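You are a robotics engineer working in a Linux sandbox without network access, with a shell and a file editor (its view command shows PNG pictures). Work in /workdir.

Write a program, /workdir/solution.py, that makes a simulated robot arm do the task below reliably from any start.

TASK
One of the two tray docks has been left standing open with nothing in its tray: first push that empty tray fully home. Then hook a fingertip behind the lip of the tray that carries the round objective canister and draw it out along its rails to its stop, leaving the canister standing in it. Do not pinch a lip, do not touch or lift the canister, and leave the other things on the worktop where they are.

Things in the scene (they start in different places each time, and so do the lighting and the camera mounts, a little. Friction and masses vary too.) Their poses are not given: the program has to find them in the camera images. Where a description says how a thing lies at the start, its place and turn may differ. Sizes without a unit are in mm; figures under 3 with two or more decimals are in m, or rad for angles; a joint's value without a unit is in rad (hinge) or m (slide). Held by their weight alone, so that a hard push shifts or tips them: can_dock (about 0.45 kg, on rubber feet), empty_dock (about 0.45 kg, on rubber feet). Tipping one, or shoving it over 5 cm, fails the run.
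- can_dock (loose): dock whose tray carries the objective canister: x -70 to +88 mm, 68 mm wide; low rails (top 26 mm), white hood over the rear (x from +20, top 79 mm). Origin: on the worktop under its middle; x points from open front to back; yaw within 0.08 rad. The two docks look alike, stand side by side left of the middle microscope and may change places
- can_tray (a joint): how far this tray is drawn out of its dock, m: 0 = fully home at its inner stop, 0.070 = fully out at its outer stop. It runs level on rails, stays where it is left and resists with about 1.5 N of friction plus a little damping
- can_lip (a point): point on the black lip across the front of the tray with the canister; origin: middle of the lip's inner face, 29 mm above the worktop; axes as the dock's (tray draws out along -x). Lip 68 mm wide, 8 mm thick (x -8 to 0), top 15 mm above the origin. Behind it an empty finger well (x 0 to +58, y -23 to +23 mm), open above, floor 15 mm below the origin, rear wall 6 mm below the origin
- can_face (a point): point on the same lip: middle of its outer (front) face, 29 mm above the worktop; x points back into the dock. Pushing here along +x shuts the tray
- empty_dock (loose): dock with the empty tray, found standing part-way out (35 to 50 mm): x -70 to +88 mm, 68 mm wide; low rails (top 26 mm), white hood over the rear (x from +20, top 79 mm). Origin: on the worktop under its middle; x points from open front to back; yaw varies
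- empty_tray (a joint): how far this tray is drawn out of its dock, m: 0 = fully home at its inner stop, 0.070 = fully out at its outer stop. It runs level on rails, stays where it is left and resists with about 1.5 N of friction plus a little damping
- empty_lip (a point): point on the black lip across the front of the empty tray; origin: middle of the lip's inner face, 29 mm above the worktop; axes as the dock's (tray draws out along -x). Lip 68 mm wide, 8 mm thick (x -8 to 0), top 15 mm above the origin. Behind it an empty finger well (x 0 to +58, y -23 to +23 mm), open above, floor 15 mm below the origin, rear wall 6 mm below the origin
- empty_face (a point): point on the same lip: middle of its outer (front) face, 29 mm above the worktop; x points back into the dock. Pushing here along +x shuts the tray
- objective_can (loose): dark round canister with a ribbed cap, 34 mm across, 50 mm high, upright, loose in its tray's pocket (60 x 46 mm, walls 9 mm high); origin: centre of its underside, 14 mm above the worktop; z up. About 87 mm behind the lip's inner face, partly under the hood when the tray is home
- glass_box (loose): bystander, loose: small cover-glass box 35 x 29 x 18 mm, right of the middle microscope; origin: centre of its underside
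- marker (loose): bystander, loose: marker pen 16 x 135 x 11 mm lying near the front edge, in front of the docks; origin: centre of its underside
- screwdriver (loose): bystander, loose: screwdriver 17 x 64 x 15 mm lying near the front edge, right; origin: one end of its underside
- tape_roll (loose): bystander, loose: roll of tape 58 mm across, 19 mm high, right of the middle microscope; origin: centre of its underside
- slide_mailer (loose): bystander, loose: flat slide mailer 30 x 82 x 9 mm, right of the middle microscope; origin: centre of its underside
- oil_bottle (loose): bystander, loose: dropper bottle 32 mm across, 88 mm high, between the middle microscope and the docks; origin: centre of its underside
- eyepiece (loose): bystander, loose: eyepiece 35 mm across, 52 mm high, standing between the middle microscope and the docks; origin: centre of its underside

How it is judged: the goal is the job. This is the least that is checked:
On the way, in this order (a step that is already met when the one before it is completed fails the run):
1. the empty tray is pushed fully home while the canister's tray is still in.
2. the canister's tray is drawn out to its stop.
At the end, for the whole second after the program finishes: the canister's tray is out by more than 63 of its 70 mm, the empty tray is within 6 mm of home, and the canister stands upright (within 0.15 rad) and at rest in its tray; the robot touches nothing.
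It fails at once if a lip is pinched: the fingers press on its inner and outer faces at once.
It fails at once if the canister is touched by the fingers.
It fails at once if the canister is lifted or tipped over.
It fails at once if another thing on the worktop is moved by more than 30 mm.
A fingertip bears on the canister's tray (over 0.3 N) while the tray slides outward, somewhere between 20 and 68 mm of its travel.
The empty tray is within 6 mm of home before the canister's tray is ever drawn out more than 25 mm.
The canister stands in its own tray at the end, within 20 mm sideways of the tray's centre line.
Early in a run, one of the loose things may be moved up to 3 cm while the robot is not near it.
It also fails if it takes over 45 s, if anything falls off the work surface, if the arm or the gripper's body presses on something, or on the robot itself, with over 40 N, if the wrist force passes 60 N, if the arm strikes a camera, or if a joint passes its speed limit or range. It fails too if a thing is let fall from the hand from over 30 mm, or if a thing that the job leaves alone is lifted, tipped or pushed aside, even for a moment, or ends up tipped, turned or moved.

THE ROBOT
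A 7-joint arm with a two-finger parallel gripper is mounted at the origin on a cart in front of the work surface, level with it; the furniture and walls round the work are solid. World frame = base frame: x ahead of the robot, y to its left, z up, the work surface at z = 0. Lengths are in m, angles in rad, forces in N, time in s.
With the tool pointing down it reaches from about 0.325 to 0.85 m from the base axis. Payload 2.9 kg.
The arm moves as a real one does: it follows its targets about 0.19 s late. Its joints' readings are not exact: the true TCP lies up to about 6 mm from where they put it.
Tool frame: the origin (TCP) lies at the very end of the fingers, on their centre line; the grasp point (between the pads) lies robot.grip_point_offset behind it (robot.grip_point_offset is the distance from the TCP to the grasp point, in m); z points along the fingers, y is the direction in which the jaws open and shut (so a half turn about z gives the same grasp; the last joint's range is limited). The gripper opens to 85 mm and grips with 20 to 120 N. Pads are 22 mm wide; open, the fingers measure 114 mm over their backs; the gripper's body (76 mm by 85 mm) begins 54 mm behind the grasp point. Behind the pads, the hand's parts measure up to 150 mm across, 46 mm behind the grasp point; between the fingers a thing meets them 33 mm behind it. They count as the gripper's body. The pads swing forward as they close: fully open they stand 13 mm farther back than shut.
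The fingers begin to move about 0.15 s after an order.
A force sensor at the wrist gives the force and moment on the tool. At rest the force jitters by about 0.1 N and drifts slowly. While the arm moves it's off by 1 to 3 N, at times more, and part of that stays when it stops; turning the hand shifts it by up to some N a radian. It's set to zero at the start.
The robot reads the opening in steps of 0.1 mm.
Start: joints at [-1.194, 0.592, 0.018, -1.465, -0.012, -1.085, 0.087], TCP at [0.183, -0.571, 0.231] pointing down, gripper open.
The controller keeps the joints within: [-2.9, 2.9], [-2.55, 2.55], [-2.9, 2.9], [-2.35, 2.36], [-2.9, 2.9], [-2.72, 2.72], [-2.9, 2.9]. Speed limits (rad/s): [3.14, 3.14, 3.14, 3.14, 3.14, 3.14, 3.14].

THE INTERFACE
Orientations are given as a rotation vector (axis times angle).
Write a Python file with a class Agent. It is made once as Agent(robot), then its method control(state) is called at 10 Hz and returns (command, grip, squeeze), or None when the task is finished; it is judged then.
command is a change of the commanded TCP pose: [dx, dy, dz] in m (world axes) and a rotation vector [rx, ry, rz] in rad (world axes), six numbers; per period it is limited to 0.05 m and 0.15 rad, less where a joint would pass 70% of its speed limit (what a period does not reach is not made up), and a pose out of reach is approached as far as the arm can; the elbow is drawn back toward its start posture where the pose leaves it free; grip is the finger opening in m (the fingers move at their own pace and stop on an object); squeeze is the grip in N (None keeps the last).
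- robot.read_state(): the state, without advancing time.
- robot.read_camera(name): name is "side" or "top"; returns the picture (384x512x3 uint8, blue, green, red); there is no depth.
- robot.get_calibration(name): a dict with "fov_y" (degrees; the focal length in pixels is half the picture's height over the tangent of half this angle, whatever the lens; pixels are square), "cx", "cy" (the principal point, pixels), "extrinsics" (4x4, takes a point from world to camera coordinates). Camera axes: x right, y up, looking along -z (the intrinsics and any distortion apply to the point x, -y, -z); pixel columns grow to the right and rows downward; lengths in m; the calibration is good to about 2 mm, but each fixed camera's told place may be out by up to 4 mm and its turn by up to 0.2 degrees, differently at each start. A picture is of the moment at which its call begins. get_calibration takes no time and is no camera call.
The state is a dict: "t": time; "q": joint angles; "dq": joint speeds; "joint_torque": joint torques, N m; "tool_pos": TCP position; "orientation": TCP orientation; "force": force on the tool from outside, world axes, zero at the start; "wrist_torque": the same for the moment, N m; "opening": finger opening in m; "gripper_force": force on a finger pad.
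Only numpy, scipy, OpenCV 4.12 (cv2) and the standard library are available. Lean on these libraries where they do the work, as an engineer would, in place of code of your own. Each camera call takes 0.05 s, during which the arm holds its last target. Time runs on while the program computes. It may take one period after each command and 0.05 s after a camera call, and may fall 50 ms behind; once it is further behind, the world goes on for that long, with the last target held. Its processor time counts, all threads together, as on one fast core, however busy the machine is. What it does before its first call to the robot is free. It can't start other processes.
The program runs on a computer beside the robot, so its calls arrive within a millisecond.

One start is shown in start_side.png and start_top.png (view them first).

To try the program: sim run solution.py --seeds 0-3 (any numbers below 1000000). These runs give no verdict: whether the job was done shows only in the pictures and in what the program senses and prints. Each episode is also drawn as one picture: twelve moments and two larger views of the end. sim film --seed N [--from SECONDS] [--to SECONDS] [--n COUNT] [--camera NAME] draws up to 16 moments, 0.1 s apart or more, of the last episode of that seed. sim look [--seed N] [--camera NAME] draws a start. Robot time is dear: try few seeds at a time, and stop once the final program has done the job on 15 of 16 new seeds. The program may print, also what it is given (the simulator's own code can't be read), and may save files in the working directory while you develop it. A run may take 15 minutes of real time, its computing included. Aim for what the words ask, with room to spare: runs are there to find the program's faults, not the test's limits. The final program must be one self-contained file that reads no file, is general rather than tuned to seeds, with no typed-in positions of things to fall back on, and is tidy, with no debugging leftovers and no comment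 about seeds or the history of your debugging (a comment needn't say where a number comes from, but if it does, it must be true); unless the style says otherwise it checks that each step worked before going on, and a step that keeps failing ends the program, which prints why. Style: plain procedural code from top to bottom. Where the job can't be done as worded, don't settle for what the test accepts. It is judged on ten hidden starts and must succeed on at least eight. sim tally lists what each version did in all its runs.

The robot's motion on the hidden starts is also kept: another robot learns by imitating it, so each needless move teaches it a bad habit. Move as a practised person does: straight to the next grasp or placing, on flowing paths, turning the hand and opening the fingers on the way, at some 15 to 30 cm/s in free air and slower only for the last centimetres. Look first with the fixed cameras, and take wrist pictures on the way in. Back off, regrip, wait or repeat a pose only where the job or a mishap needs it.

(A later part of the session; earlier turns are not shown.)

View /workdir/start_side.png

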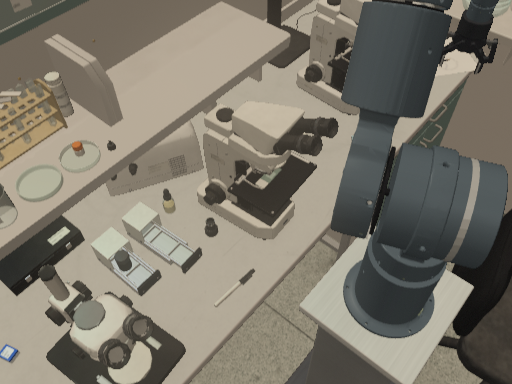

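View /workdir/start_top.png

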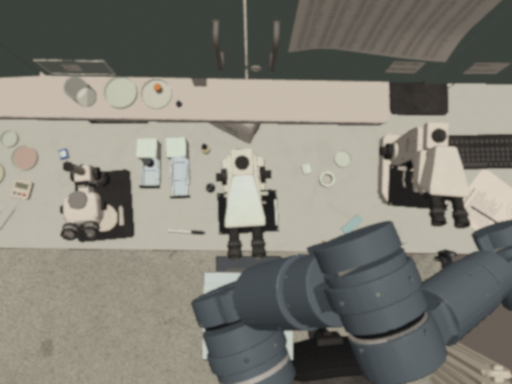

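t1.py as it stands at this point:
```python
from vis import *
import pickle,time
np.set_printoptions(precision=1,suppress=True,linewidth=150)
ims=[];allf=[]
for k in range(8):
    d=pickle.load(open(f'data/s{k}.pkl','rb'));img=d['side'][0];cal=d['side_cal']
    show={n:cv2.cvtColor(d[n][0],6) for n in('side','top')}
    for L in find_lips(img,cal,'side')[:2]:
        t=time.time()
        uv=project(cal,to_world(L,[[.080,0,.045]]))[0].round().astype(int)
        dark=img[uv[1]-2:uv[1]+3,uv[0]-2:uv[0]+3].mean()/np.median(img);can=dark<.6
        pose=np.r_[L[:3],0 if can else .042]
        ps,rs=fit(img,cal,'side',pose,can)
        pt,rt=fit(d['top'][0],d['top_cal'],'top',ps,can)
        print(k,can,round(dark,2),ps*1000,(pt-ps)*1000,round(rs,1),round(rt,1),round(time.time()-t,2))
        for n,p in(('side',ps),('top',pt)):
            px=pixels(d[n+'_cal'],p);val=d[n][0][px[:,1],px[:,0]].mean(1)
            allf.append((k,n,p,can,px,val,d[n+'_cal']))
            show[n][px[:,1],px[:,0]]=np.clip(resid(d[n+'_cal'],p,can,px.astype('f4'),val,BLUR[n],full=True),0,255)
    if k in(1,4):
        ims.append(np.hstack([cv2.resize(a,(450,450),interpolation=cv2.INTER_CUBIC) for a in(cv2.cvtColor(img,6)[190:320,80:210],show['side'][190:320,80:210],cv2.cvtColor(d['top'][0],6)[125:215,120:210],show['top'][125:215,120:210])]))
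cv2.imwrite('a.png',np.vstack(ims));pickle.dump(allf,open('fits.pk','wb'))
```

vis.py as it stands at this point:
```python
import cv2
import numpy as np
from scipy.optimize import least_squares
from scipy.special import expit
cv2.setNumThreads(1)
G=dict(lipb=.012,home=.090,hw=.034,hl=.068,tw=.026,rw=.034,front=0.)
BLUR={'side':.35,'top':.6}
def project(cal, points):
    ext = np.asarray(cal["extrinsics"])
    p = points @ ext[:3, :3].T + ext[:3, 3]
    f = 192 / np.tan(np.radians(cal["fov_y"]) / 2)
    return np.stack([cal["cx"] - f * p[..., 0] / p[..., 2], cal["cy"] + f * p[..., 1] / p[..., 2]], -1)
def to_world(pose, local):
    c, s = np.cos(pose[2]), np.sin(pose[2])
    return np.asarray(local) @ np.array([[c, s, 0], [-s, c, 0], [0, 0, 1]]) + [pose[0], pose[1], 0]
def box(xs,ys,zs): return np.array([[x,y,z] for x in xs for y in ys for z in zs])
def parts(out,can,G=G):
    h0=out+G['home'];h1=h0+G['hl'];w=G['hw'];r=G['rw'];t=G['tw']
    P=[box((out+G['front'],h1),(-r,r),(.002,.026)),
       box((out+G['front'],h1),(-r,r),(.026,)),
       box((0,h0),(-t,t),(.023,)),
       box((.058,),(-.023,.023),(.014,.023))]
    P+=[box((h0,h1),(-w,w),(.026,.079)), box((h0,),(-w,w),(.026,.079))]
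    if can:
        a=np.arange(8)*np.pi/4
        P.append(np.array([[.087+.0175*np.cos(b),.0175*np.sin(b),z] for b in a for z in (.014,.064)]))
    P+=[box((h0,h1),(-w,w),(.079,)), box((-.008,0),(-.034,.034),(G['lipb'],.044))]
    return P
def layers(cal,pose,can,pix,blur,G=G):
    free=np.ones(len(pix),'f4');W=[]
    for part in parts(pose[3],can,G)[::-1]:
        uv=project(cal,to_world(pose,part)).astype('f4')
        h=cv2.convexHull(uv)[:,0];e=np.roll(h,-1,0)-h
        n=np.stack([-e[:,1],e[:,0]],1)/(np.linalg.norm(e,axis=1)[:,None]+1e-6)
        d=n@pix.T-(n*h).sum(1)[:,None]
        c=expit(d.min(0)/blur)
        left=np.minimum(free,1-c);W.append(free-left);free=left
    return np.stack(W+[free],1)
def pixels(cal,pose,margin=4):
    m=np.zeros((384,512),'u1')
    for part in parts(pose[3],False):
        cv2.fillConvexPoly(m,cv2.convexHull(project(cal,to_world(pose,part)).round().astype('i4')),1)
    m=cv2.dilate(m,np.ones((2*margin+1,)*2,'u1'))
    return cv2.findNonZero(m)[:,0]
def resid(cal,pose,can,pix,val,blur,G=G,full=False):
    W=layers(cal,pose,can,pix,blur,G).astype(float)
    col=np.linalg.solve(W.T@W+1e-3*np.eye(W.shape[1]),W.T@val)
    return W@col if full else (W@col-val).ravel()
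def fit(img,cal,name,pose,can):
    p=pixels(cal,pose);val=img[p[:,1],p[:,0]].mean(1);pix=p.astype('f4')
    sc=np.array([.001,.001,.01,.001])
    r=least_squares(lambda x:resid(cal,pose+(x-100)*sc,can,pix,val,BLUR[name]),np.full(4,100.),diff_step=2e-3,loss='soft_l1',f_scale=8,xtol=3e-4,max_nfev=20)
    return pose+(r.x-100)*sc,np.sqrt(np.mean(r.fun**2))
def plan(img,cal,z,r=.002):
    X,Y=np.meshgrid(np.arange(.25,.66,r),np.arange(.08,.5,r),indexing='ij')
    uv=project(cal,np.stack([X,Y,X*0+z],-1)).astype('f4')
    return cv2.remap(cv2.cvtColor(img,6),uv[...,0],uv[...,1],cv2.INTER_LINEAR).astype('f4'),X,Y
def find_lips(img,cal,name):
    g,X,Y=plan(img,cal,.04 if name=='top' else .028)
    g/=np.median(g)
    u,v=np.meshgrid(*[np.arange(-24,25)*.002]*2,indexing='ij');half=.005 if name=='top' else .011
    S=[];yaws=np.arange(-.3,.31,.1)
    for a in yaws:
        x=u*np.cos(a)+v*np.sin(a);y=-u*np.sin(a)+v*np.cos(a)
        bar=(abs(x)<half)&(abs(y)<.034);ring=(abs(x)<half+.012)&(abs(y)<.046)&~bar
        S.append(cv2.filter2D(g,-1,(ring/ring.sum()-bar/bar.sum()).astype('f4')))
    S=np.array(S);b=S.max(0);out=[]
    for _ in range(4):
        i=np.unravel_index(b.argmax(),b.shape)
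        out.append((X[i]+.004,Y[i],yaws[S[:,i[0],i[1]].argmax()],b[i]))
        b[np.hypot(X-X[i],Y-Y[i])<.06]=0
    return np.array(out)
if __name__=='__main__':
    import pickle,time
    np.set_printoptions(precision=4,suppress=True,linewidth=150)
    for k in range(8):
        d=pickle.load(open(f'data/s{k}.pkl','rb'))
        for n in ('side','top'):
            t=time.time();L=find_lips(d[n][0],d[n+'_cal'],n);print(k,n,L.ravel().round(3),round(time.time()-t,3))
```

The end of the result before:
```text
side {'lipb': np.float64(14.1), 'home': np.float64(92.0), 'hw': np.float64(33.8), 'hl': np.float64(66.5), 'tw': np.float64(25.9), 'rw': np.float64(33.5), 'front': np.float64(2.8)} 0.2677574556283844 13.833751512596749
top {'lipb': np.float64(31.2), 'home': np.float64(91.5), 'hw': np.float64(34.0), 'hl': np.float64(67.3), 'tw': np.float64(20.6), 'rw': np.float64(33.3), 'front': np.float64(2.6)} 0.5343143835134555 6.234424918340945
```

```bash
cd /workdir; sed -i "s/^G=dict.*/G=dict(lipb=.014,home=.092,hw=.034,hl=.067,tw=.026,rw=.034,front=.002)/; s/^BLUR=.*/BLUR={'side':.3,'top':.55}/" vis.py; OMP_NUM_THREADS=1 python t1.py
python - <<'E'
s=open('vis.py').read().split("if __name__")[0]
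s+='''
import pickle,glob
from scipy.interpolate import PchipInterpolator, CubicSpline
from scipy.spatial.transform import Rotation as R
class Agent:
    def __init__(s,r):
        s.r=r;s.g=s.run();s.log=[];s.im=[]
    def control(s,st):
        s.st=st
        c=next(s.g,None)
        s.log.append((st,s.p.copy()))
        if c is None: pickle.dump((s.log,s.im,s.cal),open('/workdir/data/run.pk','wb'))
        return c
    def snap(s): s.im.append((s.st['t'],s.r.read_camera('side'),s.r.read_camera('top')))
    def step(s,p,yaw):
        Rn=R.from_euler('z',yaw)*R.from_euler('x',np.pi)
        c=np.r_[p-s.p,(Rn*s.R.inv()).as_rotvec()];s.p=np.array(p);s.R=Rn;s.yaw=yaw
        return c,0.,20.
    def go(s,pts,yaw,v,snap=0):
        P=np.vstack([s.p,pts]);d=np.r_[0,np.cumsum(np.linalg.norm(np.diff(P,axis=0),axis=1))]
        f=PchipInterpolator(d,P);n=max(2,int(d[-1]/v*10*1.3));y0=s.yaw
        for i in range(1,n+1):
            u=i/n;u=u*u*(3-2*u)
            if snap and i%snap==0:s.snap()
            yield s.step(f(u*d[-1]),y0+(yaw-y0)*u)
    def run(s):
        s.p=s.st['tool_pos'].copy();s.R=R.from_rotvec(s.st['orientation']);m=s.R.as_matrix();s.yaw=np.arctan2(m[1,0],m[0,0])
        s.cal={n:s.r.get_calibration(n) for n in('side','top')};cal=s.cal['side']
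        s.snap();_,img,top=s.im[0];D={}
        for L in find_lips(img,cal,'side')[:2]:
            uv=project(cal,to_world(L,[[.080,0,.045]]))[0].round().astype(int)
            can=img[uv[1]-2:uv[1]+3,uv[0]-2:uv[0]+3].mean()/np.median(img)<.9
            ps,_=fit(img,cal,'side',np.r_[L[:3],0 if can else .042],can);pt,_=fit(top,s.cal['top'],'top',ps,can)
            D[bool(can)]=(ps+pt)/2
        print(D);e=D[False];c=D[True]
        yield from s.go([[.21,-.40,.40],[.36,-.10,.48],[.38,.08,.48],[.37,.25,.35],to_world(e,[-.05,0,.10]),to_world(e,[-.04,0,.029])],e[2],.25,6)
        s.snap()
        for x in np.arange(-.04,-.019+e[3]+.008,.002): yield s.step(to_world(e,[x,0,.029]),e[2])
        for _ in range(4): yield s.step(s.p,e[2])
        s.snap()
        yield from s.go([to_world(e,[x-.015,0,.035]),to_world(e,[x-.02,0,.08]),to_world(c,[.02,0,.08]),to_world(c,[.027,0,.030])],c[2],.12,5)
        s.snap()
        for x in np.arange(.027,.011-.07-.008,-.002): yield s.step(to_world(c,[x,0,.030]),c[2])
        for _ in range(4): yield s.step(s.p,c[2])
        s.snap()
        yield from s.go([to_world(c,[x+.015,0,.035]),to_world(c,[x+.017,0,.12])],c[2],.12,5)
        s.snap()
'''
open('proto.py','w').write(s)
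E
sim run proto.py --seeds 2; ls pics
```

```text
0 False 1.5 [421.1 351.8  36.5  43.4] [ 9.2 -3.9 -6.3 -2.4] 10.7 7.1 0.12
0 True 0.28 [454.5 256.5 -74.7  -0.7] [ 9.3 -5.3 -4.7  0.3] 15.6 9.2 0.11
1 False 1.29 [423.4 340.6 127.1  46.4] [ 0.6 -5.4 -5.  -2.7] 10.9 6.3 0.08
1 True 0.31 [469.3 250.8 -62.5   0.6] [ 0.6 -6.9 -0.6 -1.8] 11.2 7.4 0.12
2 True 0.53 [379.2 331.6  11.    0.3] [-1.1 -1.5  0.7 -1. ] 14.9 6.4 0.09
2 False 1.51 [373.9 224.6  19.7  45.6] [-1.2 -2.5  2.7 -2.3] 14.3 5.6 0.13
3 False 1.38 [ 373.   247.3 -125.6   41.6] [-1.8  5.2  3.7 -2. ] 14.0 4.5 0.13
3 True 0.46 [431.4 332.4  69.8   0. ] [-2.2  7.3 -5.6 -1. ] 12.1 7.9 0.11
4 False 1.59 [407.  244.9 -45.4  48.5] [-1.3  3.1 -6.  -2. ] 11.0 5.1 0.1
4 True 0.58 [477.6 363.4 -65.8  -0.7] [ -0.9   3.5 -11.6  -0.1] 14.5 8.9 0.14
5 False 1.49 [ 421.7  263.3 -121.7   42.9] [ 2.  -2.4 -2.7 -3. ] 14.1 6.8 0.15
5 True 0.27 [429.3 351.5 -34.4  -0.4] [ 2.2 -2.  -6.6 -1.4] 15.9 8.0 0.11
6 False 1.53 [398.6 356.   -2.6  47.2] [ 0.3 -6.3  3.8 -2.8] 12.5 6.0 0.13
6 True 0.3 [395.7 254.2 -45.4  -0.2] [ 0.3 -5.1  0.4 -1.5] 15.2 5.4 0.13
7 False 1.56 [457.5 347.7   3.4  39.5] [-4.  -2.9  6.4 -3.6] 14.5 7.9 0.12
7 True 0.27 [476.5 250.9 -24.7   0.7] [-4.  -3.5 13.9 -1.7] 16.9 6.8 0.13
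seed 2: ran (23.11 s, 0.11 s of it while the program computed)
  peaks (forces smoothed over 0.04 s; joint_speed as a share of its limit): {'wrist_N': 2.27, 'joint_speed': 0.17}
  printed:
    {False: array([0.42368849, 0.33791511, 0.12475265, 0.04507558]), True: array([ 4.69568343e-01,  2.47369853e-01, -6.27257496e-02, -3.18120051e-04])}
seed 2 drawn, picture: /workdir/pics/film_9_2.png
1 run
film_9_2.png
```

View /workdir/pics/film_9_2.png

```bash
cd /workdir; cat > pl.py <<'E'
import pickle,numpy as np,cv2
np.set_printoptions(precision=2,suppress=True,linewidth=170)
log,im,cal=pickle.load(open('data/run.pk','rb'))
for st,p in log: print('%.2f'%st['t'],p*1000,(st['tool_pos']-p)*1000,st['force'],st['wrist_torque']*10,round(st['opening'],4))
T=[]
for t,a,b in im:
    x=np.vstack([cv2.resize(a[140:340,60:280],(264,240)),cv2.resize(b[110:270,100:276],(264,240))]);cv2.putText(x,'%.1f'%t,(5,20),0,.7,(0,0,255),2);T.append(x)
T=T[4:]
while len(T)%7:T.append(T[0]*0)
cv2.imwrite('a.png',np.vstack([np.hstack(T[i:i+7]) for i in range(0,len(T),7)]))
print(log[90][0]['q'])
E
python pl.py
```

View /workdir/a.png

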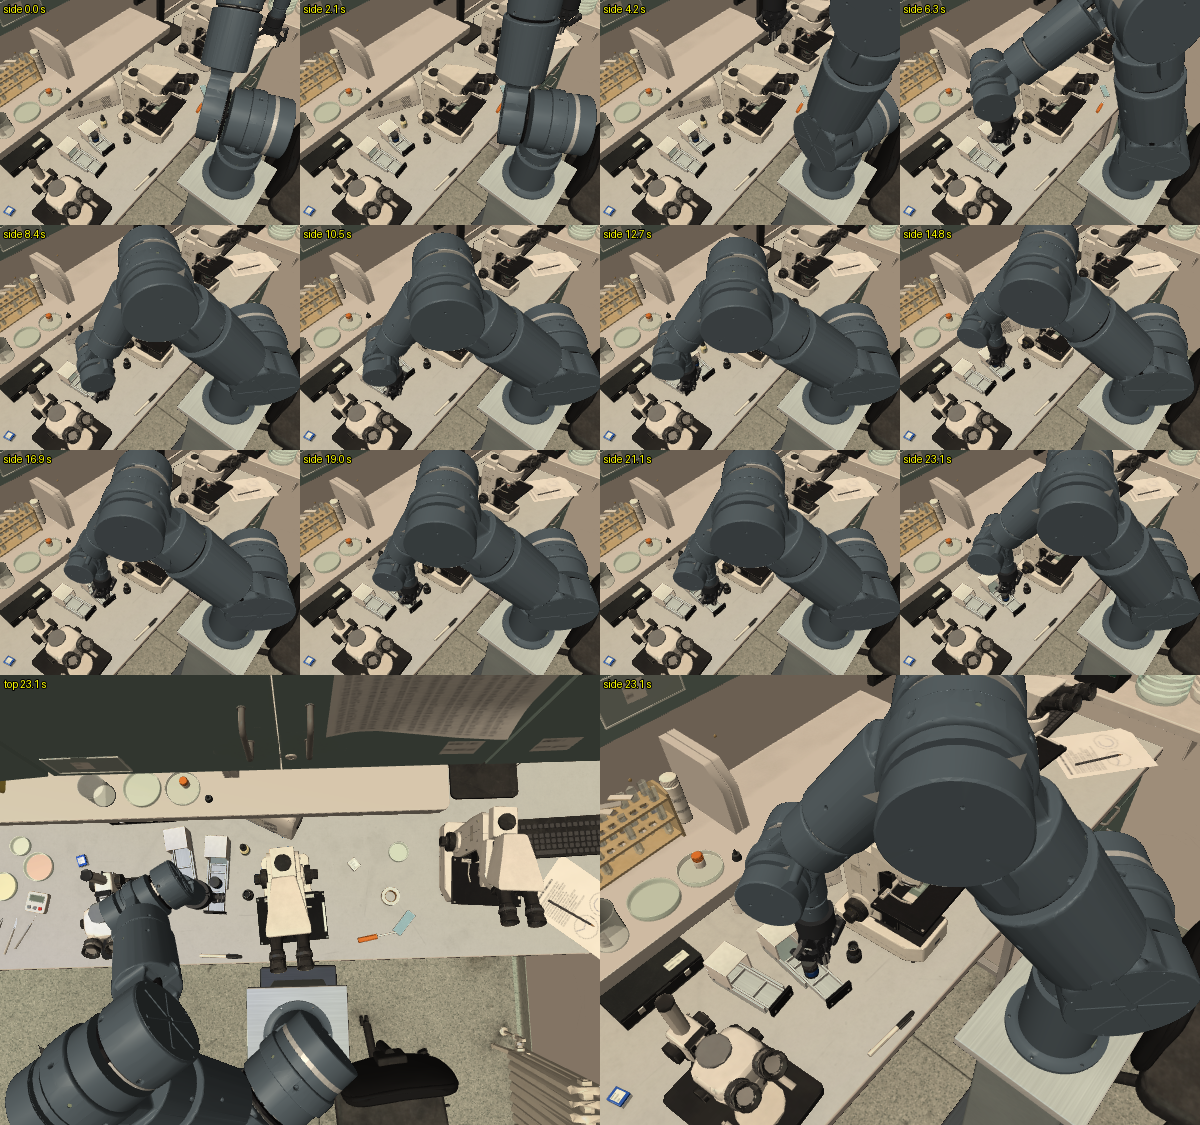

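```text
0.00 [ 184.14 -570.48  231.66] [-0.   -0.54 -0.75] [0. 0. 0.] [ 0.01  0.05 -0.03] 0.0854
0.31 [ 184.14 -568.87  233.89] [ 0.09 -2.22 -2.86] [ 0.08  0.03 -0.29] [ 0.03 -0.06  0.03] 0.0854
0.41 [ 184.17 -566.23  237.55] [-0.04 -4.95 -6.17] [-0.22  0.03 -0.36] [-0.02  0.05  0.03] 0.0799
0.51 [ 184.25 -562.57  242.58] [ 0.1  -8.89 -9.66] [ 0.05 -0.27 -0.22] [ 0.08  0.02 -0.04] 0.0662
0.61 [ 184.39 -557.91  248.92] [  0.24 -14.25 -12.48] [-0.63 -0.21 -0.6 ] [-0.02  0.5  -0.02] 0.0516
0.71 [ 184.65 -552.27  256.5 ] [  1.15 -18.51 -14.59] [ 0.81 -0.38  0.48] [-0.29 -0.41 -0.02] 0.0362
0.91 [ 185.06 -545.66  265.24] [ -0.8  -15.74 -14.65] [ 0.4  -0.36  0.25] [ 0.   -0.07 -0.13] 0.0046
1.01 [ 185.66 -538.08  275.04] [ -2.02 -18.83 -22.15] [-0.08 -0.17 -0.34] [-0.18  0.   -0.05] 0.0
1.11 [ 186.48 -529.56  285.79] [ -3.09 -21.41 -26.76] [ 0.05 -0.19 -0.15] [-0.09  0.17  0.06] 0.0
1.21 [ 187.57 -520.09  297.35] [ -4.01 -24.37 -28.76] [-0.7  -0.44 -0.16] [-0.19 -0.06  0.07] 0.0
1.31 [ 188.94 -509.67  309.58] [ -4.98 -27.25 -30.11] [ 0.06 -0.69 -0.33] [-0.06 -0.02 -0.13] 0.0
1.41 [ 190.64 -498.32  322.27] [ -6.09 -29.94 -31.64] [ 0.22 -0.78 -0.74] [ 0.01 -0.03  0.01] 0.0
1.61 [ 192.66 -486.04  335.24] [ -5.   -27.01 -24.74] [ 0.39 -0.21  0.89] [-0.18 -0.08  0.07] 0.0
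1.71 [ 195.03 -472.83  348.23] [ -7.12 -32.55 -33.38] [ 0.14 -0.49 -1.45] [-0.32  0.1  -0.09] 0.0
1.81 [ 197.74 -458.69  360.98] [ -8.13 -35.94 -36.23] [ 0.43  0.07 -1.24] [-0.26  0.    0.02] 0.0
1.91 [ 200.77 -443.63  373.18] [ -8.73 -39.24 -34.35] [-0.5  -0.22  0.74] [ 0.03  0.01 -0.05] 0.0
2.01 [ 204.11 -427.65  384.52] [ -9.41 -42.03 -31.53] [-0.92  0.55 -0.46] [-0.03  0.02 -0.05] 0.0
2.11 [ 207.7  -410.75  394.61] [-10.24 -44.59 -28.75] [ 0.41 -0.31 -0.75] [-0.08 -0.06 -0.08] 0.0
2.31 [ 211.69 -392.93  403.25] [ -9.08 -38.68 -17.14] [0.21 0.07 1.12] [-0.16  0.13 -0.  ] 0.0
2.41 [ 217.81 -374.16  411.69] [-13.4  -46.97 -22.83] [-0.23  0.16 -0.68] [-0.52 -0.03 -0.08] 0.0
2.51 [ 226.34 -354.42  420.19] [-18.91 -51.34 -24.58] [ 0.23 -0.03 -0.29] [-0.31  0.09 -0.02] 0.0
2.61 [ 237.04 -333.77  428.66] [-25.28 -54.69 -23.22] [-0.06  0.66 -0.02] [-0.1   0.06 -0.1 ] 0.0
2.71 [ 249.59 -312.23  436.96] [-32.9  -57.82 -22.11] [-0.19  0.93 -0.49] [-0.1   0.17 -0.01] 0.0
2.81 [ 263.6  -289.84  444.96] [-38.58 -60.53 -21.36] [-0.72  0.25 -0.8 ] [-0.06  0.14  0.05] 0.0
3.01 [ 278.61 -266.66  452.51] [-35.15 -50.98 -14.46] [-0.72  0.04  0.7 ] [-0.17  0.65 -0.16] 0.0
3.11 [ 294.1  -242.73  459.47] [-41.77 -61.34 -18.99] [ 0.09  0.14 -0.56] [-0.68  0.19  0.02] 0.0
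3.21 [ 309.48 -218.12  465.68] [-44.31 -66.6  -19.37] [-0.12 -0.37 -0.49] [-0.24  0.17 -0.07] 0.0
3.31 [ 324.13 -192.9   470.98] [-44.51 -69.94 -16.91] [ 0.62 -0.44  0.37] [-0.2  -0.03 -0.04] 0.0
3.41 [ 337.39 -167.12  475.2 ] [-43.3  -72.21 -14.46] [-0.2   0.67  0.62] [-0.33  0.18 -0.09] 0.0
3.51 [ 348.57 -140.86  478.19] [-40.11 -73.23 -12.47] [0.93 1.22 0.72] [-0.04 -0.04  0.05] 0.0
3.71 [ 356.95 -114.2   479.78] [-28.23 -59.5   -7.62] [-0.17  0.52  0.46] [-0.24  0.19 -0.15] 0.0
3.81 [362.26 -87.01 480.  ] [-26.63 -71.3   -6.93] [-0.31  0.92  0.12] [-0.7   0.13 -0.06] 0.0
3.91 [366.94 -58.26 480.  ] [-21.5  -77.44  -4.65] [0.29 1.42 0.56] [-0.29 -0.19 -0.16] 0.0
4.01 [371.26 -28.44 480.  ] [-16.33 -81.91  -1.31] [ 1.26  1.59 -0.53] [-0.23 -0.14 -0.09] 0.0
4.11 [374.97   1.64 480.  ] [-12.22 -84.8    1.56] [0.22 0.82 0.51] [-0.14 -0.12 -0.14] 0.0
4.21 [377.82  31.17 480.  ] [-10.35 -85.41   1.72] [-0.03  1.55  0.1 ] [-0.19  0.04 -0.08] 0.0
4.41 [379.56  59.37 480.  ] [ -6.12 -66.57   2.06] [-0.52  0.88  0.2 ] [-0.2   0.23 -0.12] 0.0
4.51 [379.98  85.55 479.81] [ -5.02 -75.67   1.85] [-0.71  0.72  0.5 ] [-0.83 -0.07 -0.12] 0.0
4.61 [379.3  111.44 474.31] [ -3.28 -76.28   7.52] [0.57 0.46 0.68] [-0.06 -0.1   0.05] 0.0
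4.71 [377.91 137.37 462.47] [ -2.75 -76.06  19.4 ] [0.29 0.66 0.9 ] [-0.05 -0.08 -0.  ] 0.0
4.81 [376.12 162.57 445.88] [ -3.38 -75.63  34.6 ] [ 0.79  2.29 -0.38] [ 0.13 -0.1  -0.1 ] 0.0
4.91 [374.19 186.31 426.08] [ -1.12 -72.46  49.71] [0.42 1.13 0.92] [-0.02 -0.46 -0.08] 0.0
5.11 [372.4  207.92 404.54] [ -2.59 -52.81  48.95] [-0.19  0.61 -0.63] [-0.42  0.33 -0.07] 0.0
5.21 [370.98 226.81 382.63] [ -0.2  -57.46  60.34] [ 0.17  0.53 -0.1 ] [-0.56 -0.11 -0.19] 0.0
5.31 [370.15 242.45 361.58] [ -0.52 -53.3   63.86] [-0.24  2.29 -0.97] [-0.09  0.16 -0.11] 0.0
5.41 [370.01 254.72 342.16] [ -1.74 -45.97  62.48] [-0.85  3.02 -0.19] [ 0.07  0.13 -0.15] 0.0
5.51 [370.07 266.01 322.03] [ -2.9  -39.56  61.24] [-1.33  1.8  -0.13] [-0.09  0.05 -0.18] 0.0
5.61 [370.19 276.72 300.9 ] [ -4.14 -33.64  61.75] [-0.44  2.41  0.27] [-0.1   0.14 -0.09] 0.0
5.81 [370.38 286.71 279.17] [ -5.45 -23.49  50.21] [-0.47  1.8  -0.95] [-0.43  0.4  -0.18] 0.0
5.91 [370.62 295.81 257.22] [ -3.12 -25.4   61.06] [0.24 0.9  1.28] [-0.31 -0.09 -0.13] 0.0
6.01 [370.92 303.94 235.37] [ -2.93 -24.37  64.87] [-0.47  1.75  0.13] [-0.16  0.14 -0.07] 0.0
6.11 [371.26 311.03 213.91] [ -3.08 -22.26  64.8 ] [-0.35  2.02  0.09] [-0.16  0.09 -0.2 ] 0.0
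6.21 [371.65 317.02 193.11] [ -3.18 -19.47  63.51] [-0.44  2.39 -0.26] [-0.13  0.11 -0.04] 0.0
6.31 [372.06 321.93 173.18] [ -3.23 -16.41  61.58] [-0.33  2.8  -0.33] [-0.09  0.03 -0.13] 0.0
6.51 [372.5  325.76 154.3 ] [ -4.33 -10.52  44.83] [-0.73  1.74 -0.52] [-0.39  0.3  -0.15] 0.0
6.61 [372.96 328.58 136.61] [-2.04 -8.83 52.28] [-0.2   1.8   0.17] [-0.17 -0.06 -0.15] 0.0
6.71 [373.43 330.46 120.23] [-1.7  -6.62 52.51] [ 0.58  2.49 -0.31] [-0.13  0.09 -0.05] 0.0
6.81 [373.9  331.5  105.23] [-2.14 -4.41 48.86] [0.8  2.65 0.57] [-0.19  0.11  0.06] 0.0
6.91 [374.54 331.93  91.6 ] [-2.61 -2.29 44.65] [-0.81  2.5   0.54] [-0.13 -0.03 -0.13] 0.0
7.01 [375.8  332.25  79.11] [-3.51 -0.8  40.82] [-0.    2.39 -0.13] [-0.06  0.09 -0.02] 0.0
7.21 [377.37 332.51  67.84] [-4.94 -0.6  27.49] [-0.63  2.17 -0.39] [-0.43  0.21 -0.2 ] 0.0
7.31 [378.99 332.69  57.87] [-4.53  0.25 31.03] [-0.28  2.68  0.97] [ 0.09 -0.17 -0.14] 0.0
7.41 [380.48 332.81  49.27] [-5.24 -0.57 29.  ] [-0.47  2.17  0.25] [ 0.01 -0.13 -0.14] 0.0
7.51 [381.74 332.88  42.11] [-7.4  -2.82 23.48] [ 0.06  2.33 -0.63] [-0.2  -0.   -0.01] 0.0
7.61 [382.74 332.92  36.45] [-8.77 -4.81 17.95] [-0.83  1.58  0.19] [-0.67  0.46 -0.14] 0.0
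7.71 [383.44 332.93  32.35] [-5.85 -3.03 14.54] [-0.66  2.31 -0.46] [-0.11 -0.1   0.03] 0.0
7.91 [383.86 332.94  29.84] [-3.19 -1.52  7.45] [-0.98  2.2  -0.31] [-0.24  0.12 -0.13] 0.0
8.01 [384.   332.94  29.  ] [-2.14 -0.61  6.64] [-0.53  2.55  0.47] [-0.14  0.04 -0.01] 0.0
8.11 [384.   332.94  29.  ] [-1.31 -0.28  4.09] [-0.17  2.55  0.53] [-0.21  0.06 -0.09] 0.0
8.31 [385.98 333.19  29.  ] [-3.42 -0.81  0.47] [-0.62  2.62 -0.28] [-0.23  0.01  0.07] 0.0
8.41 [387.97 333.44  29.  ] [-5.24 -0.87  0.51] [-0.55  2.3   0.13] [-0.15  0.27 -0.11] 0.0
8.51 [389.95 333.68  29.  ] [-5.7  -0.24  0.78] [-0.75  2.18 -0.22] [-0.13  0.16 -0.1 ] 0.0
8.61 [391.94 333.93  29.  ] [-5.18  0.74  0.73] [-0.51  2.19 -0.39] [-0.26  0.04 -0.09] 0.0
8.71 [393.92 334.18  29.  ] [-4.55  1.72  0.47] [-0.49  2.3  -0.4 ] [-0.29  0.01 -0.07] 0.0
8.81 [395.91 334.43  29.  ] [-5.37  0.68  0.32] [-0.52  1.85  0.09] [-0.35  0.2  -0.04] 0.0
8.91 [397.89 334.68  29.  ] [-5.96 -0.19  0.25] [-0.66  2.46 -0.02] [-0.12  0.04 -0.05] 0.0
9.01 [399.88 334.93  29.  ] [-6.19 -0.44  0.3 ] [-0.85  2.54  0.01] [-0.32  0.01 -0.15] 0.0
9.11 [401.86 335.18  29.  ] [-6.39 -0.7   0.32] [-0.75  2.46 -0.04] [-0.25  0.01 -0.07] 0.0
9.21 [403.84 335.43  29.  ] [-6.53 -0.86  0.31] [-0.46  2.33 -0.36] [-0.2   0.05 -0.04] 0.0
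9.31 [405.83 335.68  29.  ] [-6.84 -1.    0.27] [-2.12  2.85  1.09] [0.67 3.1  0.01] 0.0
9.41 [407.81 335.92  29.  ] [-7.09 -1.03  0.26] [-2.46  2.91  1.28] [ 0.59  3.47 -0.04] 0.0
9.51 [409.8  336.17  29.  ] [-6.96 -1.    0.27] [-2.35  2.45  0.68] [0.51 3.32 0.  ] 0.0
9.61 [411.78 336.42  29.  ] [-6.9  -1.    0.26] [-2.34  2.88  0.61] [ 0.84  3.49 -0.01] 0.0
9.71 [413.77 336.67  29.  ] [-6.87 -1.    0.26] [-2.08  2.86  0.31] [1.16 3.56 0.06] 0.0
9.81 [415.75 336.92  29.  ] [-6.87 -1.06  0.25] [-2.32  3.02 -0.1 ] [ 1.07  3.43 -0.03] 0.0
9.91 [417.74 337.17  29.  ] [-6.85 -1.18  0.25] [-2.36  2.65 -0.07] [0.84 3.59 0.03] 0.0
10.01 [419.72 337.42  29.  ] [-6.85 -1.2   0.25] [-2.45  2.92 -0.09] [0.65 3.49 0.01] 0.0
10.11 [421.7  337.67  29.  ] [-6.91 -1.19  0.25] [-2.23  2.59 -0.65] [0.44 3.45 0.01] 0.0
10.21 [423.69 337.92  29.  ] [-6.98 -1.18  0.24] [-2.35  2.27 -0.75] [-0.24  3.43 -0.04] 0.0
10.31 [425.67 338.16  29.  ] [-7.1  -1.16  0.24] [-2.02  1.87 -0.92] [-1.2   3.41 -0.1 ] 0.0
10.41 [427.66 338.41  29.  ] [-7.21 -0.98  0.24] [-2.19  2.03 -0.93] [-1.05  3.22 -0.07] 0.0
10.51 [429.64 338.66  29.  ] [-7.35 -0.55  0.24] [-2.05  2.2  -1.31] [-0.72  3.24 -0.12] 0.0
10.61 [431.63 338.91  29.  ] [-7.49 -0.28  0.26] [-1.92  1.98 -1.72] [-0.63  3.08 -0.2 ] 0.0
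10.71 [433.61 339.16  29.  ] [-7.7   0.    0.29] [-1.65  2.44 -1.58] [-0.75  3.06 -0.11] 0.0
10.81 [435.6  339.41  29.  ] [-7.94  0.32  0.3 ] [-1.99  2.32 -1.44] [-0.72  3.07 -0.15] 0.0
10.91 [437.58 339.66  29.  ] [-8.21  0.67  0.31] [-2.    1.84 -1.49] [-0.7   3.11 -0.07] 0.0
11.01 [439.56 339.91  29.  ] [-8.06  0.61  0.3 ] [-2.    2.27 -1.25] [-0.11  3.2  -0.05] 0.0
11.11 [441.55 340.15  29.  ] [-7.35 -0.28  0.35] [-2.25  2.42 -1.24] [-0.45  3.   -0.09] 0.0
11.21 [443.53 340.4   29.  ] [-7.05 -0.78  0.33] [-2.06  2.15 -0.83] [-0.28  3.47 -0.08] 0.0
11.31 [445.52 340.65  29.  ] [-6.89 -0.95  0.33] [-2.3   2.3  -0.73] [-0.24  3.57  0.01] 0.0
11.41 [447.5 340.9  29. ] [-6.81 -1.08  0.32] [-2.21  2.28 -0.86] [-0.34  3.49 -0.13] 0.0
11.51 [449.49 341.15  29.  ] [-6.78 -1.14  0.31] [-2.29  2.31 -1.14] [-0.48  3.43 -0.06] 0.0
11.61 [451.47 341.4   29.  ] [-6.77 -1.17  0.31] [-2.37  2.53 -1.24] [-0.56  3.44 -0.  ] 0.0
11.71 [453.46 341.65  29.  ] [-6.75 -1.17  0.31] [-2.1   2.29 -1.21] [-0.54  3.38 -0.  ] 0.0
11.81 [455.44 341.9   29.  ] [-6.74 -1.16  0.31] [-1.86  2.05 -1.23] [-0.46  3.06 -0.07] 0.0
11.91 [457.42 342.15  29.  ] [-6.74 -1.15  0.3 ] [-1.9   2.44 -1.45] [-0.59  3.1   0.04] 0.0
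12.01 [457.42 342.15  29.  ] [-4.76 -0.9   0.31] [-1.99  2.2  -1.21] [-0.48  3.   -0.11] 0.0
12.11 [457.42 342.15  29.  ] [-2.79 -0.65  0.3 ] [-1.9   2.41 -1.72] [-0.46  3.1  -0.1 ] 0.0
12.21 [457.42 342.15  29.  ] [-1.59 -0.55  0.28] [-1.76  2.26 -1.11] [-0.37  3.15  0.14] 0.0
12.31 [457.42 342.15  29.  ] [-1.15 -0.65  0.3 ] [-1.74  2.63 -1.48] [0.18 2.75 0.01] 0.0
12.41 [456.04 341.97  29.27] [ 0.76 -0.99  0.15] [-2.    2.83 -1.15] [ 0.22  2.71 -0.04] 0.0
12.61 [451.94 341.46  30.22] [ 5.48 -1.19 -0.77] [-1.8   2.74 -1.01] [0.81 2.47 0.12] 0.0
12.71 [446.07 340.72  32.25] [11.44 -0.85 -2.66] [-1.47  2.92 -0.38] [1.21 2.2  0.02] 0.0
12.81 [442.23 340.24  35.79] [14.58 -0.15 -5.81] [-0.34  2.24  0.3 ] [-0.47 -0.19 -0.14] 0.0
12.91 [440.5  340.07  44.13] [  9.98  -0.34 -15.19] [-0.32  2.95 -0.11] [-0.01 -0.3   0.01] 0.0
13.11 [439.01 339.96  57.78] [  1.45  -1.43 -24.48] [ 0.03  2.71 -0.04] [ 0.15 -0.22  0.01] 0.0
13.21 [437.97 339.86  72.4 ] [  2.95   0.15 -33.74] [-0.55  2.05 -0.91] [-0.34  0.13 -0.15] 0.0
13.31 [437.58 339.67  79.99] [  3.91   2.13 -31.64] [ 0.13  3.63 -0.72] [ 0.23 -0.39 -0.07] 0.0
13.41 [439.39 335.69  80.  ] [ -1.12   4.1  -18.1 ] [-0.92  2.21 -0.39] [-0.32  0.29 -0.08] 0.0
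13.51 [444.68 324.78  80.  ] [-7.78 14.24 -5.88] [-0.44  2.78  1.  ] [-0.08  0.08 -0.06] 0.0
13.71 [452.59 308.89  80.  ] [-17.05  26.28  -0.48] [-0.73  2.31 -0.41] [-0.27  0.2  -0.07] 0.0
13.81 [461.98 290.61  80.  ] [-25.34  43.23  -0.17] [-1.3   3.99  0.39] [ 1.17  0.57 -0.04] 0.0
13.91 [471.55 272.78  80.  ] [-27.39  49.58  -0.18] [-1.    3.01 -0.02] [ 0.25  0.44 -0.12] 0.0
14.01 [480.03 258.1   80.  ] [-25.1   47.52   0.67] [-0.52  2.28  0.26] [ 0.41 -0.36 -0.04] 0.0
14.11 [486.38 248.77  80.  ] [-22.74  37.54   1.01] [0.66 1.91 0.1 ] [-0.31 -0.04 -0.11] 0.0
14.31 [489.93 246.09  79.87] [-12.99  13.26   1.  ] [ 0.04  1.58 -0.4 ] [-0.93 -0.01 -0.03] 0.0
14.41 [492.16 245.93  74.6 ] [-11.45   8.82   6.18] [-0.03  2.46 -0.04] [ 0.22 -0.04 -0.09] 0.0
14.51 [493.93 245.81  64.73] [-10.18   2.62  15.94] [-0.13  1.81 -0.35] [-0.5  -0.23 -0.04] 0.0
14.61 [495.17 245.74  53.71] [-9.55 -0.34 26.99] [-1.33  1.79  0.37] [-0.78  0.91 -0.16] 0.0
14.71 [495.93 245.7   43.79] [-4.49  0.41 32.61] [0.42 2.64 0.95] [-0.11 -0.35 -0.02] 0.0
14.91 [496.32 245.68  36.25] [-4.87 -1.41 18.59] [-1.14  1.93 -0.71] [-0.46  0.25 -0.12] 0.0
15.01 [496.48 245.68  31.59] [-2.96 -0.64 18.11] [-0.4   2.2   0.52] [-0.02 -0.1  -0.01] 0.0
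15.11 [496.52 245.68  30.  ] [-1.63 -0.27 12.91] [-0.8   2.58  0.23] [-0.21 -0.14 -0.17] 0.0
15.21 [496.52 245.68  30.  ] [-1.87 -0.75  5.96] [-0.    2.67 -0.65] [-0.23 -0.02 -0.13] 0.0
15.41 [494.52 245.8   30.  ] [ 0.25 -1.01  0.53] [-0.2   2.16  0.09] [-0.17  0.05 -0.09] 0.0
15.51 [492.52 245.93  30.  ] [ 2.7  -0.85  0.68] [-0.35  2.46  0.26] [-0.19 -0.03  0.04] 0.0
15.61 [490.53 246.05  30.  ] [ 5.04 -0.59  0.54] [-0.45  2.19  0.27] [-0.25  0.08 -0.07] 0.0
15.71 [488.53 246.18  30.  ] [ 7.74 -0.02  0.53] [-0.15  2.18  0.04] [-0.07  0.04 -0.19] 0.0
15.81 [486.53 246.3   30.  ] [ 9.59 -0.82  0.28] [0.37 2.79 0.39] [ 0.   -0.54 -0.1 ] 0.0
15.91 [484.54 246.43  30.  ] [ 6.85 -3.02 -1.39] [-0.09  2.38 -0.04] [-0.43  0.07 -0.04] 0.0
16.01 [482.54 246.55  30.  ] [ 4.53 -2.63 -2.67] [-0.25  1.96  0.1 ] [-0.26 -0.06 -0.1 ] 0.0
16.11 [480.55 246.68  30.  ] [ 3.56 -2.1  -2.77] [-0.83  2.1  -0.25] [-0.14  0.13 -0.23] 0.0
16.21 [478.55 246.81  30.  ] [ 4.09 -1.33 -1.2 ] [ 0.01  2.13 -0.16] [-0.15  0.04 -0.02] 0.0
16.31 [476.55 246.93  30.  ] [ 4.46 -0.84 -0.03] [-0.09  2.29  0.45] [-0.17 -0.05 -0.09] 0.0
16.41 [474.56 247.06  30.  ] [ 4.45 -0.68  0.35] [-0.07  2.09 -0.11] [-0.12  0.06 -0.02] 0.0
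16.51 [472.56 247.18  30.  ] [ 4.36 -0.68  0.37] [-0.07  2.01  0.1 ] [-0.18  0.11 -0.09] 0.0
16.61 [470.57 247.31  30.  ] [ 4.41 -0.71  0.35] [ 1.14  2.32 -0.5 ] [-0.72 -2.21 -0.12] 0.0
16.71 [468.57 247.43  30.  ] [ 4.85 -0.72  0.41] [ 1.34  1.8  -1.7 ] [-0.9  -3.65 -0.11] 0.0
16.81 [466.57 247.56  30.  ] [ 4.59 -0.72  0.41] [ 1.48  1.79 -1.41] [-0.44 -3.39 -0.08] 0.0
16.91 [464.58 247.68  30.  ] [ 4.48 -0.72  0.42] [ 1.51  1.72 -0.91] [-0.59 -3.48 -0.1 ] 0.0
17.01 [462.58 247.81  30.  ] [ 4.41 -0.73  0.42] [ 1.58  1.99 -1.58] [-0.47 -3.42  0.  ] 0.0
17.11 [460.59 247.93  30.  ] [ 4.38 -0.73  0.43] [ 1.34  2.14 -1.54] [-0.66 -3.39  0.  ] 0.0
17.21 [458.59 248.06  30.  ] [ 4.36 -0.75  0.43] [ 1.12  2.1  -1.42] [-0.77 -3.28 -0.15] 0.0
17.31 [456.59 248.18  30.  ] [ 4.35 -0.75  0.43] [ 1.45  1.99 -1.09] [-0.85 -3.28 -0.12] 0.0
17.41 [454.6  248.31  30.  ] [ 4.35 -0.76  0.44] [ 1.26  2.21 -1.11] [-0.79 -3.39 -0.13] 0.0
17.51 [452.6  248.44  30.  ] [ 4.34 -0.77  0.44] [ 1.5   1.76 -1.16] [-0.98 -3.38 -0.1 ] 0.0
17.61 [450.61 248.56  30.  ] [ 4.34 -0.77  0.45] [ 1.5   1.71 -0.51] [-0.96 -3.41 -0.07] 0.0
17.71 [448.61 248.69  30.  ] [ 4.34 -0.78  0.45] [ 1.52  1.26 -0.79] [-1.23 -3.25 -0.08] 0.0
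17.81 [446.61 248.81  30.  ] [ 4.34 -0.79  0.45] [ 1.4   1.78 -0.34] [-1.29 -3.36 -0.05] 0.0
17.91 [444.62 248.94  30.  ] [ 4.34 -0.79  0.45] [ 1.16  1.48 -0.01] [-1.45 -3.23  0.03] 0.0
18.01 [442.62 249.06  30.  ] [ 4.34 -0.8   0.45] [1.2  1.42 0.06] [-1.47 -3.29 -0.14] 0.0
18.11 [440.63 249.19  30.  ] [ 4.34 -0.8   0.45] [1.38 1.64 0.15] [-1.8  -3.24 -0.05] 0.0
18.21 [438.63 249.31  30.  ] [ 4.34 -0.81  0.45] [1.5  1.26 0.4 ] [-1.91 -3.1   0.  ] 0.0
18.31 [436.63 249.44  30.  ] [ 4.34 -0.81  0.45] [1.59 1.55 0.83] [-2.05 -3.14 -0.02] 0.0
18.41 [434.64 249.56  30.  ] [ 4.34 -0.82  0.45] [1.49 1.41 0.84] [-2.2  -3.13 -0.06] -0.0
18.51 [432.64 249.69  30.  ] [ 4.33 -0.81  0.44] [1.47 1.44 0.45] [-2.4  -3.16 -0.05] -0.0
18.61 [430.65 249.81  30.  ] [ 4.33 -0.81  0.45] [1.17 1.   0.93] [-2.51 -3.1  -0.05] -0.0
18.71 [428.65 249.94  30.  ] [ 4.36 -0.71  0.45] [1.4  1.49 1.29] [-1.94 -3.08  0.04] -0.0
18.81 [426.65 250.07  30.  ] [ 4.33 -0.7   0.43] [1.45 1.36 1.14] [-2.04 -3.12 -0.05] -0.0
18.91 [424.66 250.19  30.  ] [ 4.3  -0.71  0.41] [1.51 1.32 0.62] [-1.85 -3.17 -0.07] -0.0
19.01 [422.66 250.32  30.  ] [ 4.29 -0.71  0.4 ] [1.26 1.5  0.52] [-1.95 -3.2  -0.11] -0.0
19.11 [420.66 250.44  30.  ] [ 4.3  -0.72  0.39] [1.58 1.41 0.74] [-1.89 -3.07 -0.02] -0.0
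19.21 [418.67 250.57  30.  ] [ 4.28 -0.73  0.39] [1.21 1.59 0.58] [-1.84 -3.13 -0.08] -0.0
19.31 [416.67 250.69  30.  ] [ 4.3  -0.7   0.39] [1.42 1.52 0.4 ] [-1.52 -3.32 -0.08] -0.0
19.41 [414.68 250.82  30.  ] [ 4.29 -0.7   0.39] [1.28 1.53 0.02] [-1.58 -3.24 -0.09] -0.0
19.51 [412.68 250.94  30.  ] [ 4.29 -0.7   0.39] [1.45 1.53 0.05] [-1.49 -3.21  0.03] -0.0
19.61 [410.68 251.07  30.  ] [ 4.29 -0.71  0.39] [1.26 1.41 0.01] [-1.4  -3.16 -0.09] -0.0
19.71 [408.69 251.19  30.  ] [ 4.29 -0.72  0.39] [1.24 1.32 0.07] [-1.37 -3.22 -0.11] -0.0
19.81 [406.69 251.32  30.  ] [ 4.29 -0.72  0.39] [ 1.31  1.73 -0.12] [-1.38 -3.14 -0.01] -0.0
19.91 [404.7  251.44  30.  ] [ 4.29 -0.73  0.39] [ 1.17  1.55 -0.39] [-1.29 -3.23 -0.1 ] -0.0
20.01 [404.7  251.44  30.  ] [ 2.29 -0.61  0.39] [ 1.21  1.38 -0.35] [-1.38 -3.29 -0.06] -0.0
20.11 [404.7  251.44  30.  ] [ 0.3  -0.49  0.39] [ 1.12  1.52 -0.52] [-1.47 -3.52 -0.17] -0.0
20.21 [404.7  251.44  30.  ] [-0.58 -0.17  0.5 ] [ 1.69  2.07 -0.59] [-0.59 -4.43 -0.27] -0.0
20.31 [404.7  251.44  30.  ] [-0.88 -0.21  0.49] [ 1.89  1.99 -0.49] [-0.5  -4.51 -0.18] -0.0
20.41 [408.01 251.24  30.64] [-4.26 -0.05 -0.12] [ 1.96  2.06 -0.72] [-0.41 -4.55 -0.16] -0.0
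20.61 [416.88 250.68  32.92] [-13.17   0.45  -2.35] [ 1.89  2.17 -0.6 ] [-0.28 -4.32 -0.13] -0.0
20.71 [420.   250.48  37.8 ] [-16.3    0.65  -7.24] [ 1.89  2.16 -0.67] [-0.34 -4.32 -0.1 ] -0.0
20.81 [420.62 250.44  46.03] [-14.84   1.45 -14.85] [-1.59  2.56 -0.72] [-0.1   0.78 -0.11] 0.0
20.91 [421.1  250.41  57.84] [ -9.07   0.94 -23.68] [-0.2   1.83  0.15] [-0.4  -0.3  -0.12] 0.0
21.11 [421.42 250.39  72.65] [ -3.95   1.17 -28.56] [-0.28  2.84 -0.07] [ 0.17 -0.11 -0.02] 0.0
21.21 [421.58 250.38  88.91] [ -3.73  -0.31 -38.42] [-0.76  2.45 -0.5 ] [-0.19  0.03 -0.15] 0.0
21.31 [421.65 250.38 104.22] [ -2.61  -1.66 -42.18] [-0.52  2.96 -0.63] [-0.2   0.1  -0.09] 0.0
21.41 [421.66 250.38 115.6 ] [ -0.47  -2.59 -38.01] [-0.13  2.01 -0.29] [-0.09 -0.12 -0.11] 0.0
21.51 [421.66 250.38 120.  ] [  1.    -3.71 -26.35] [0.37 1.92 0.08] [-0.55 -0.15 -0.07] 0.0
21.71 [421.66 250.38 120.  ] [ 1.63 -2.09 -4.44] [-0.17  2.24  1.03] [-0.03 -0.19 -0.14] 0.0
[ 0.74  0.78  0.04 -1.81 -0.06 -0.55  0.69]
```

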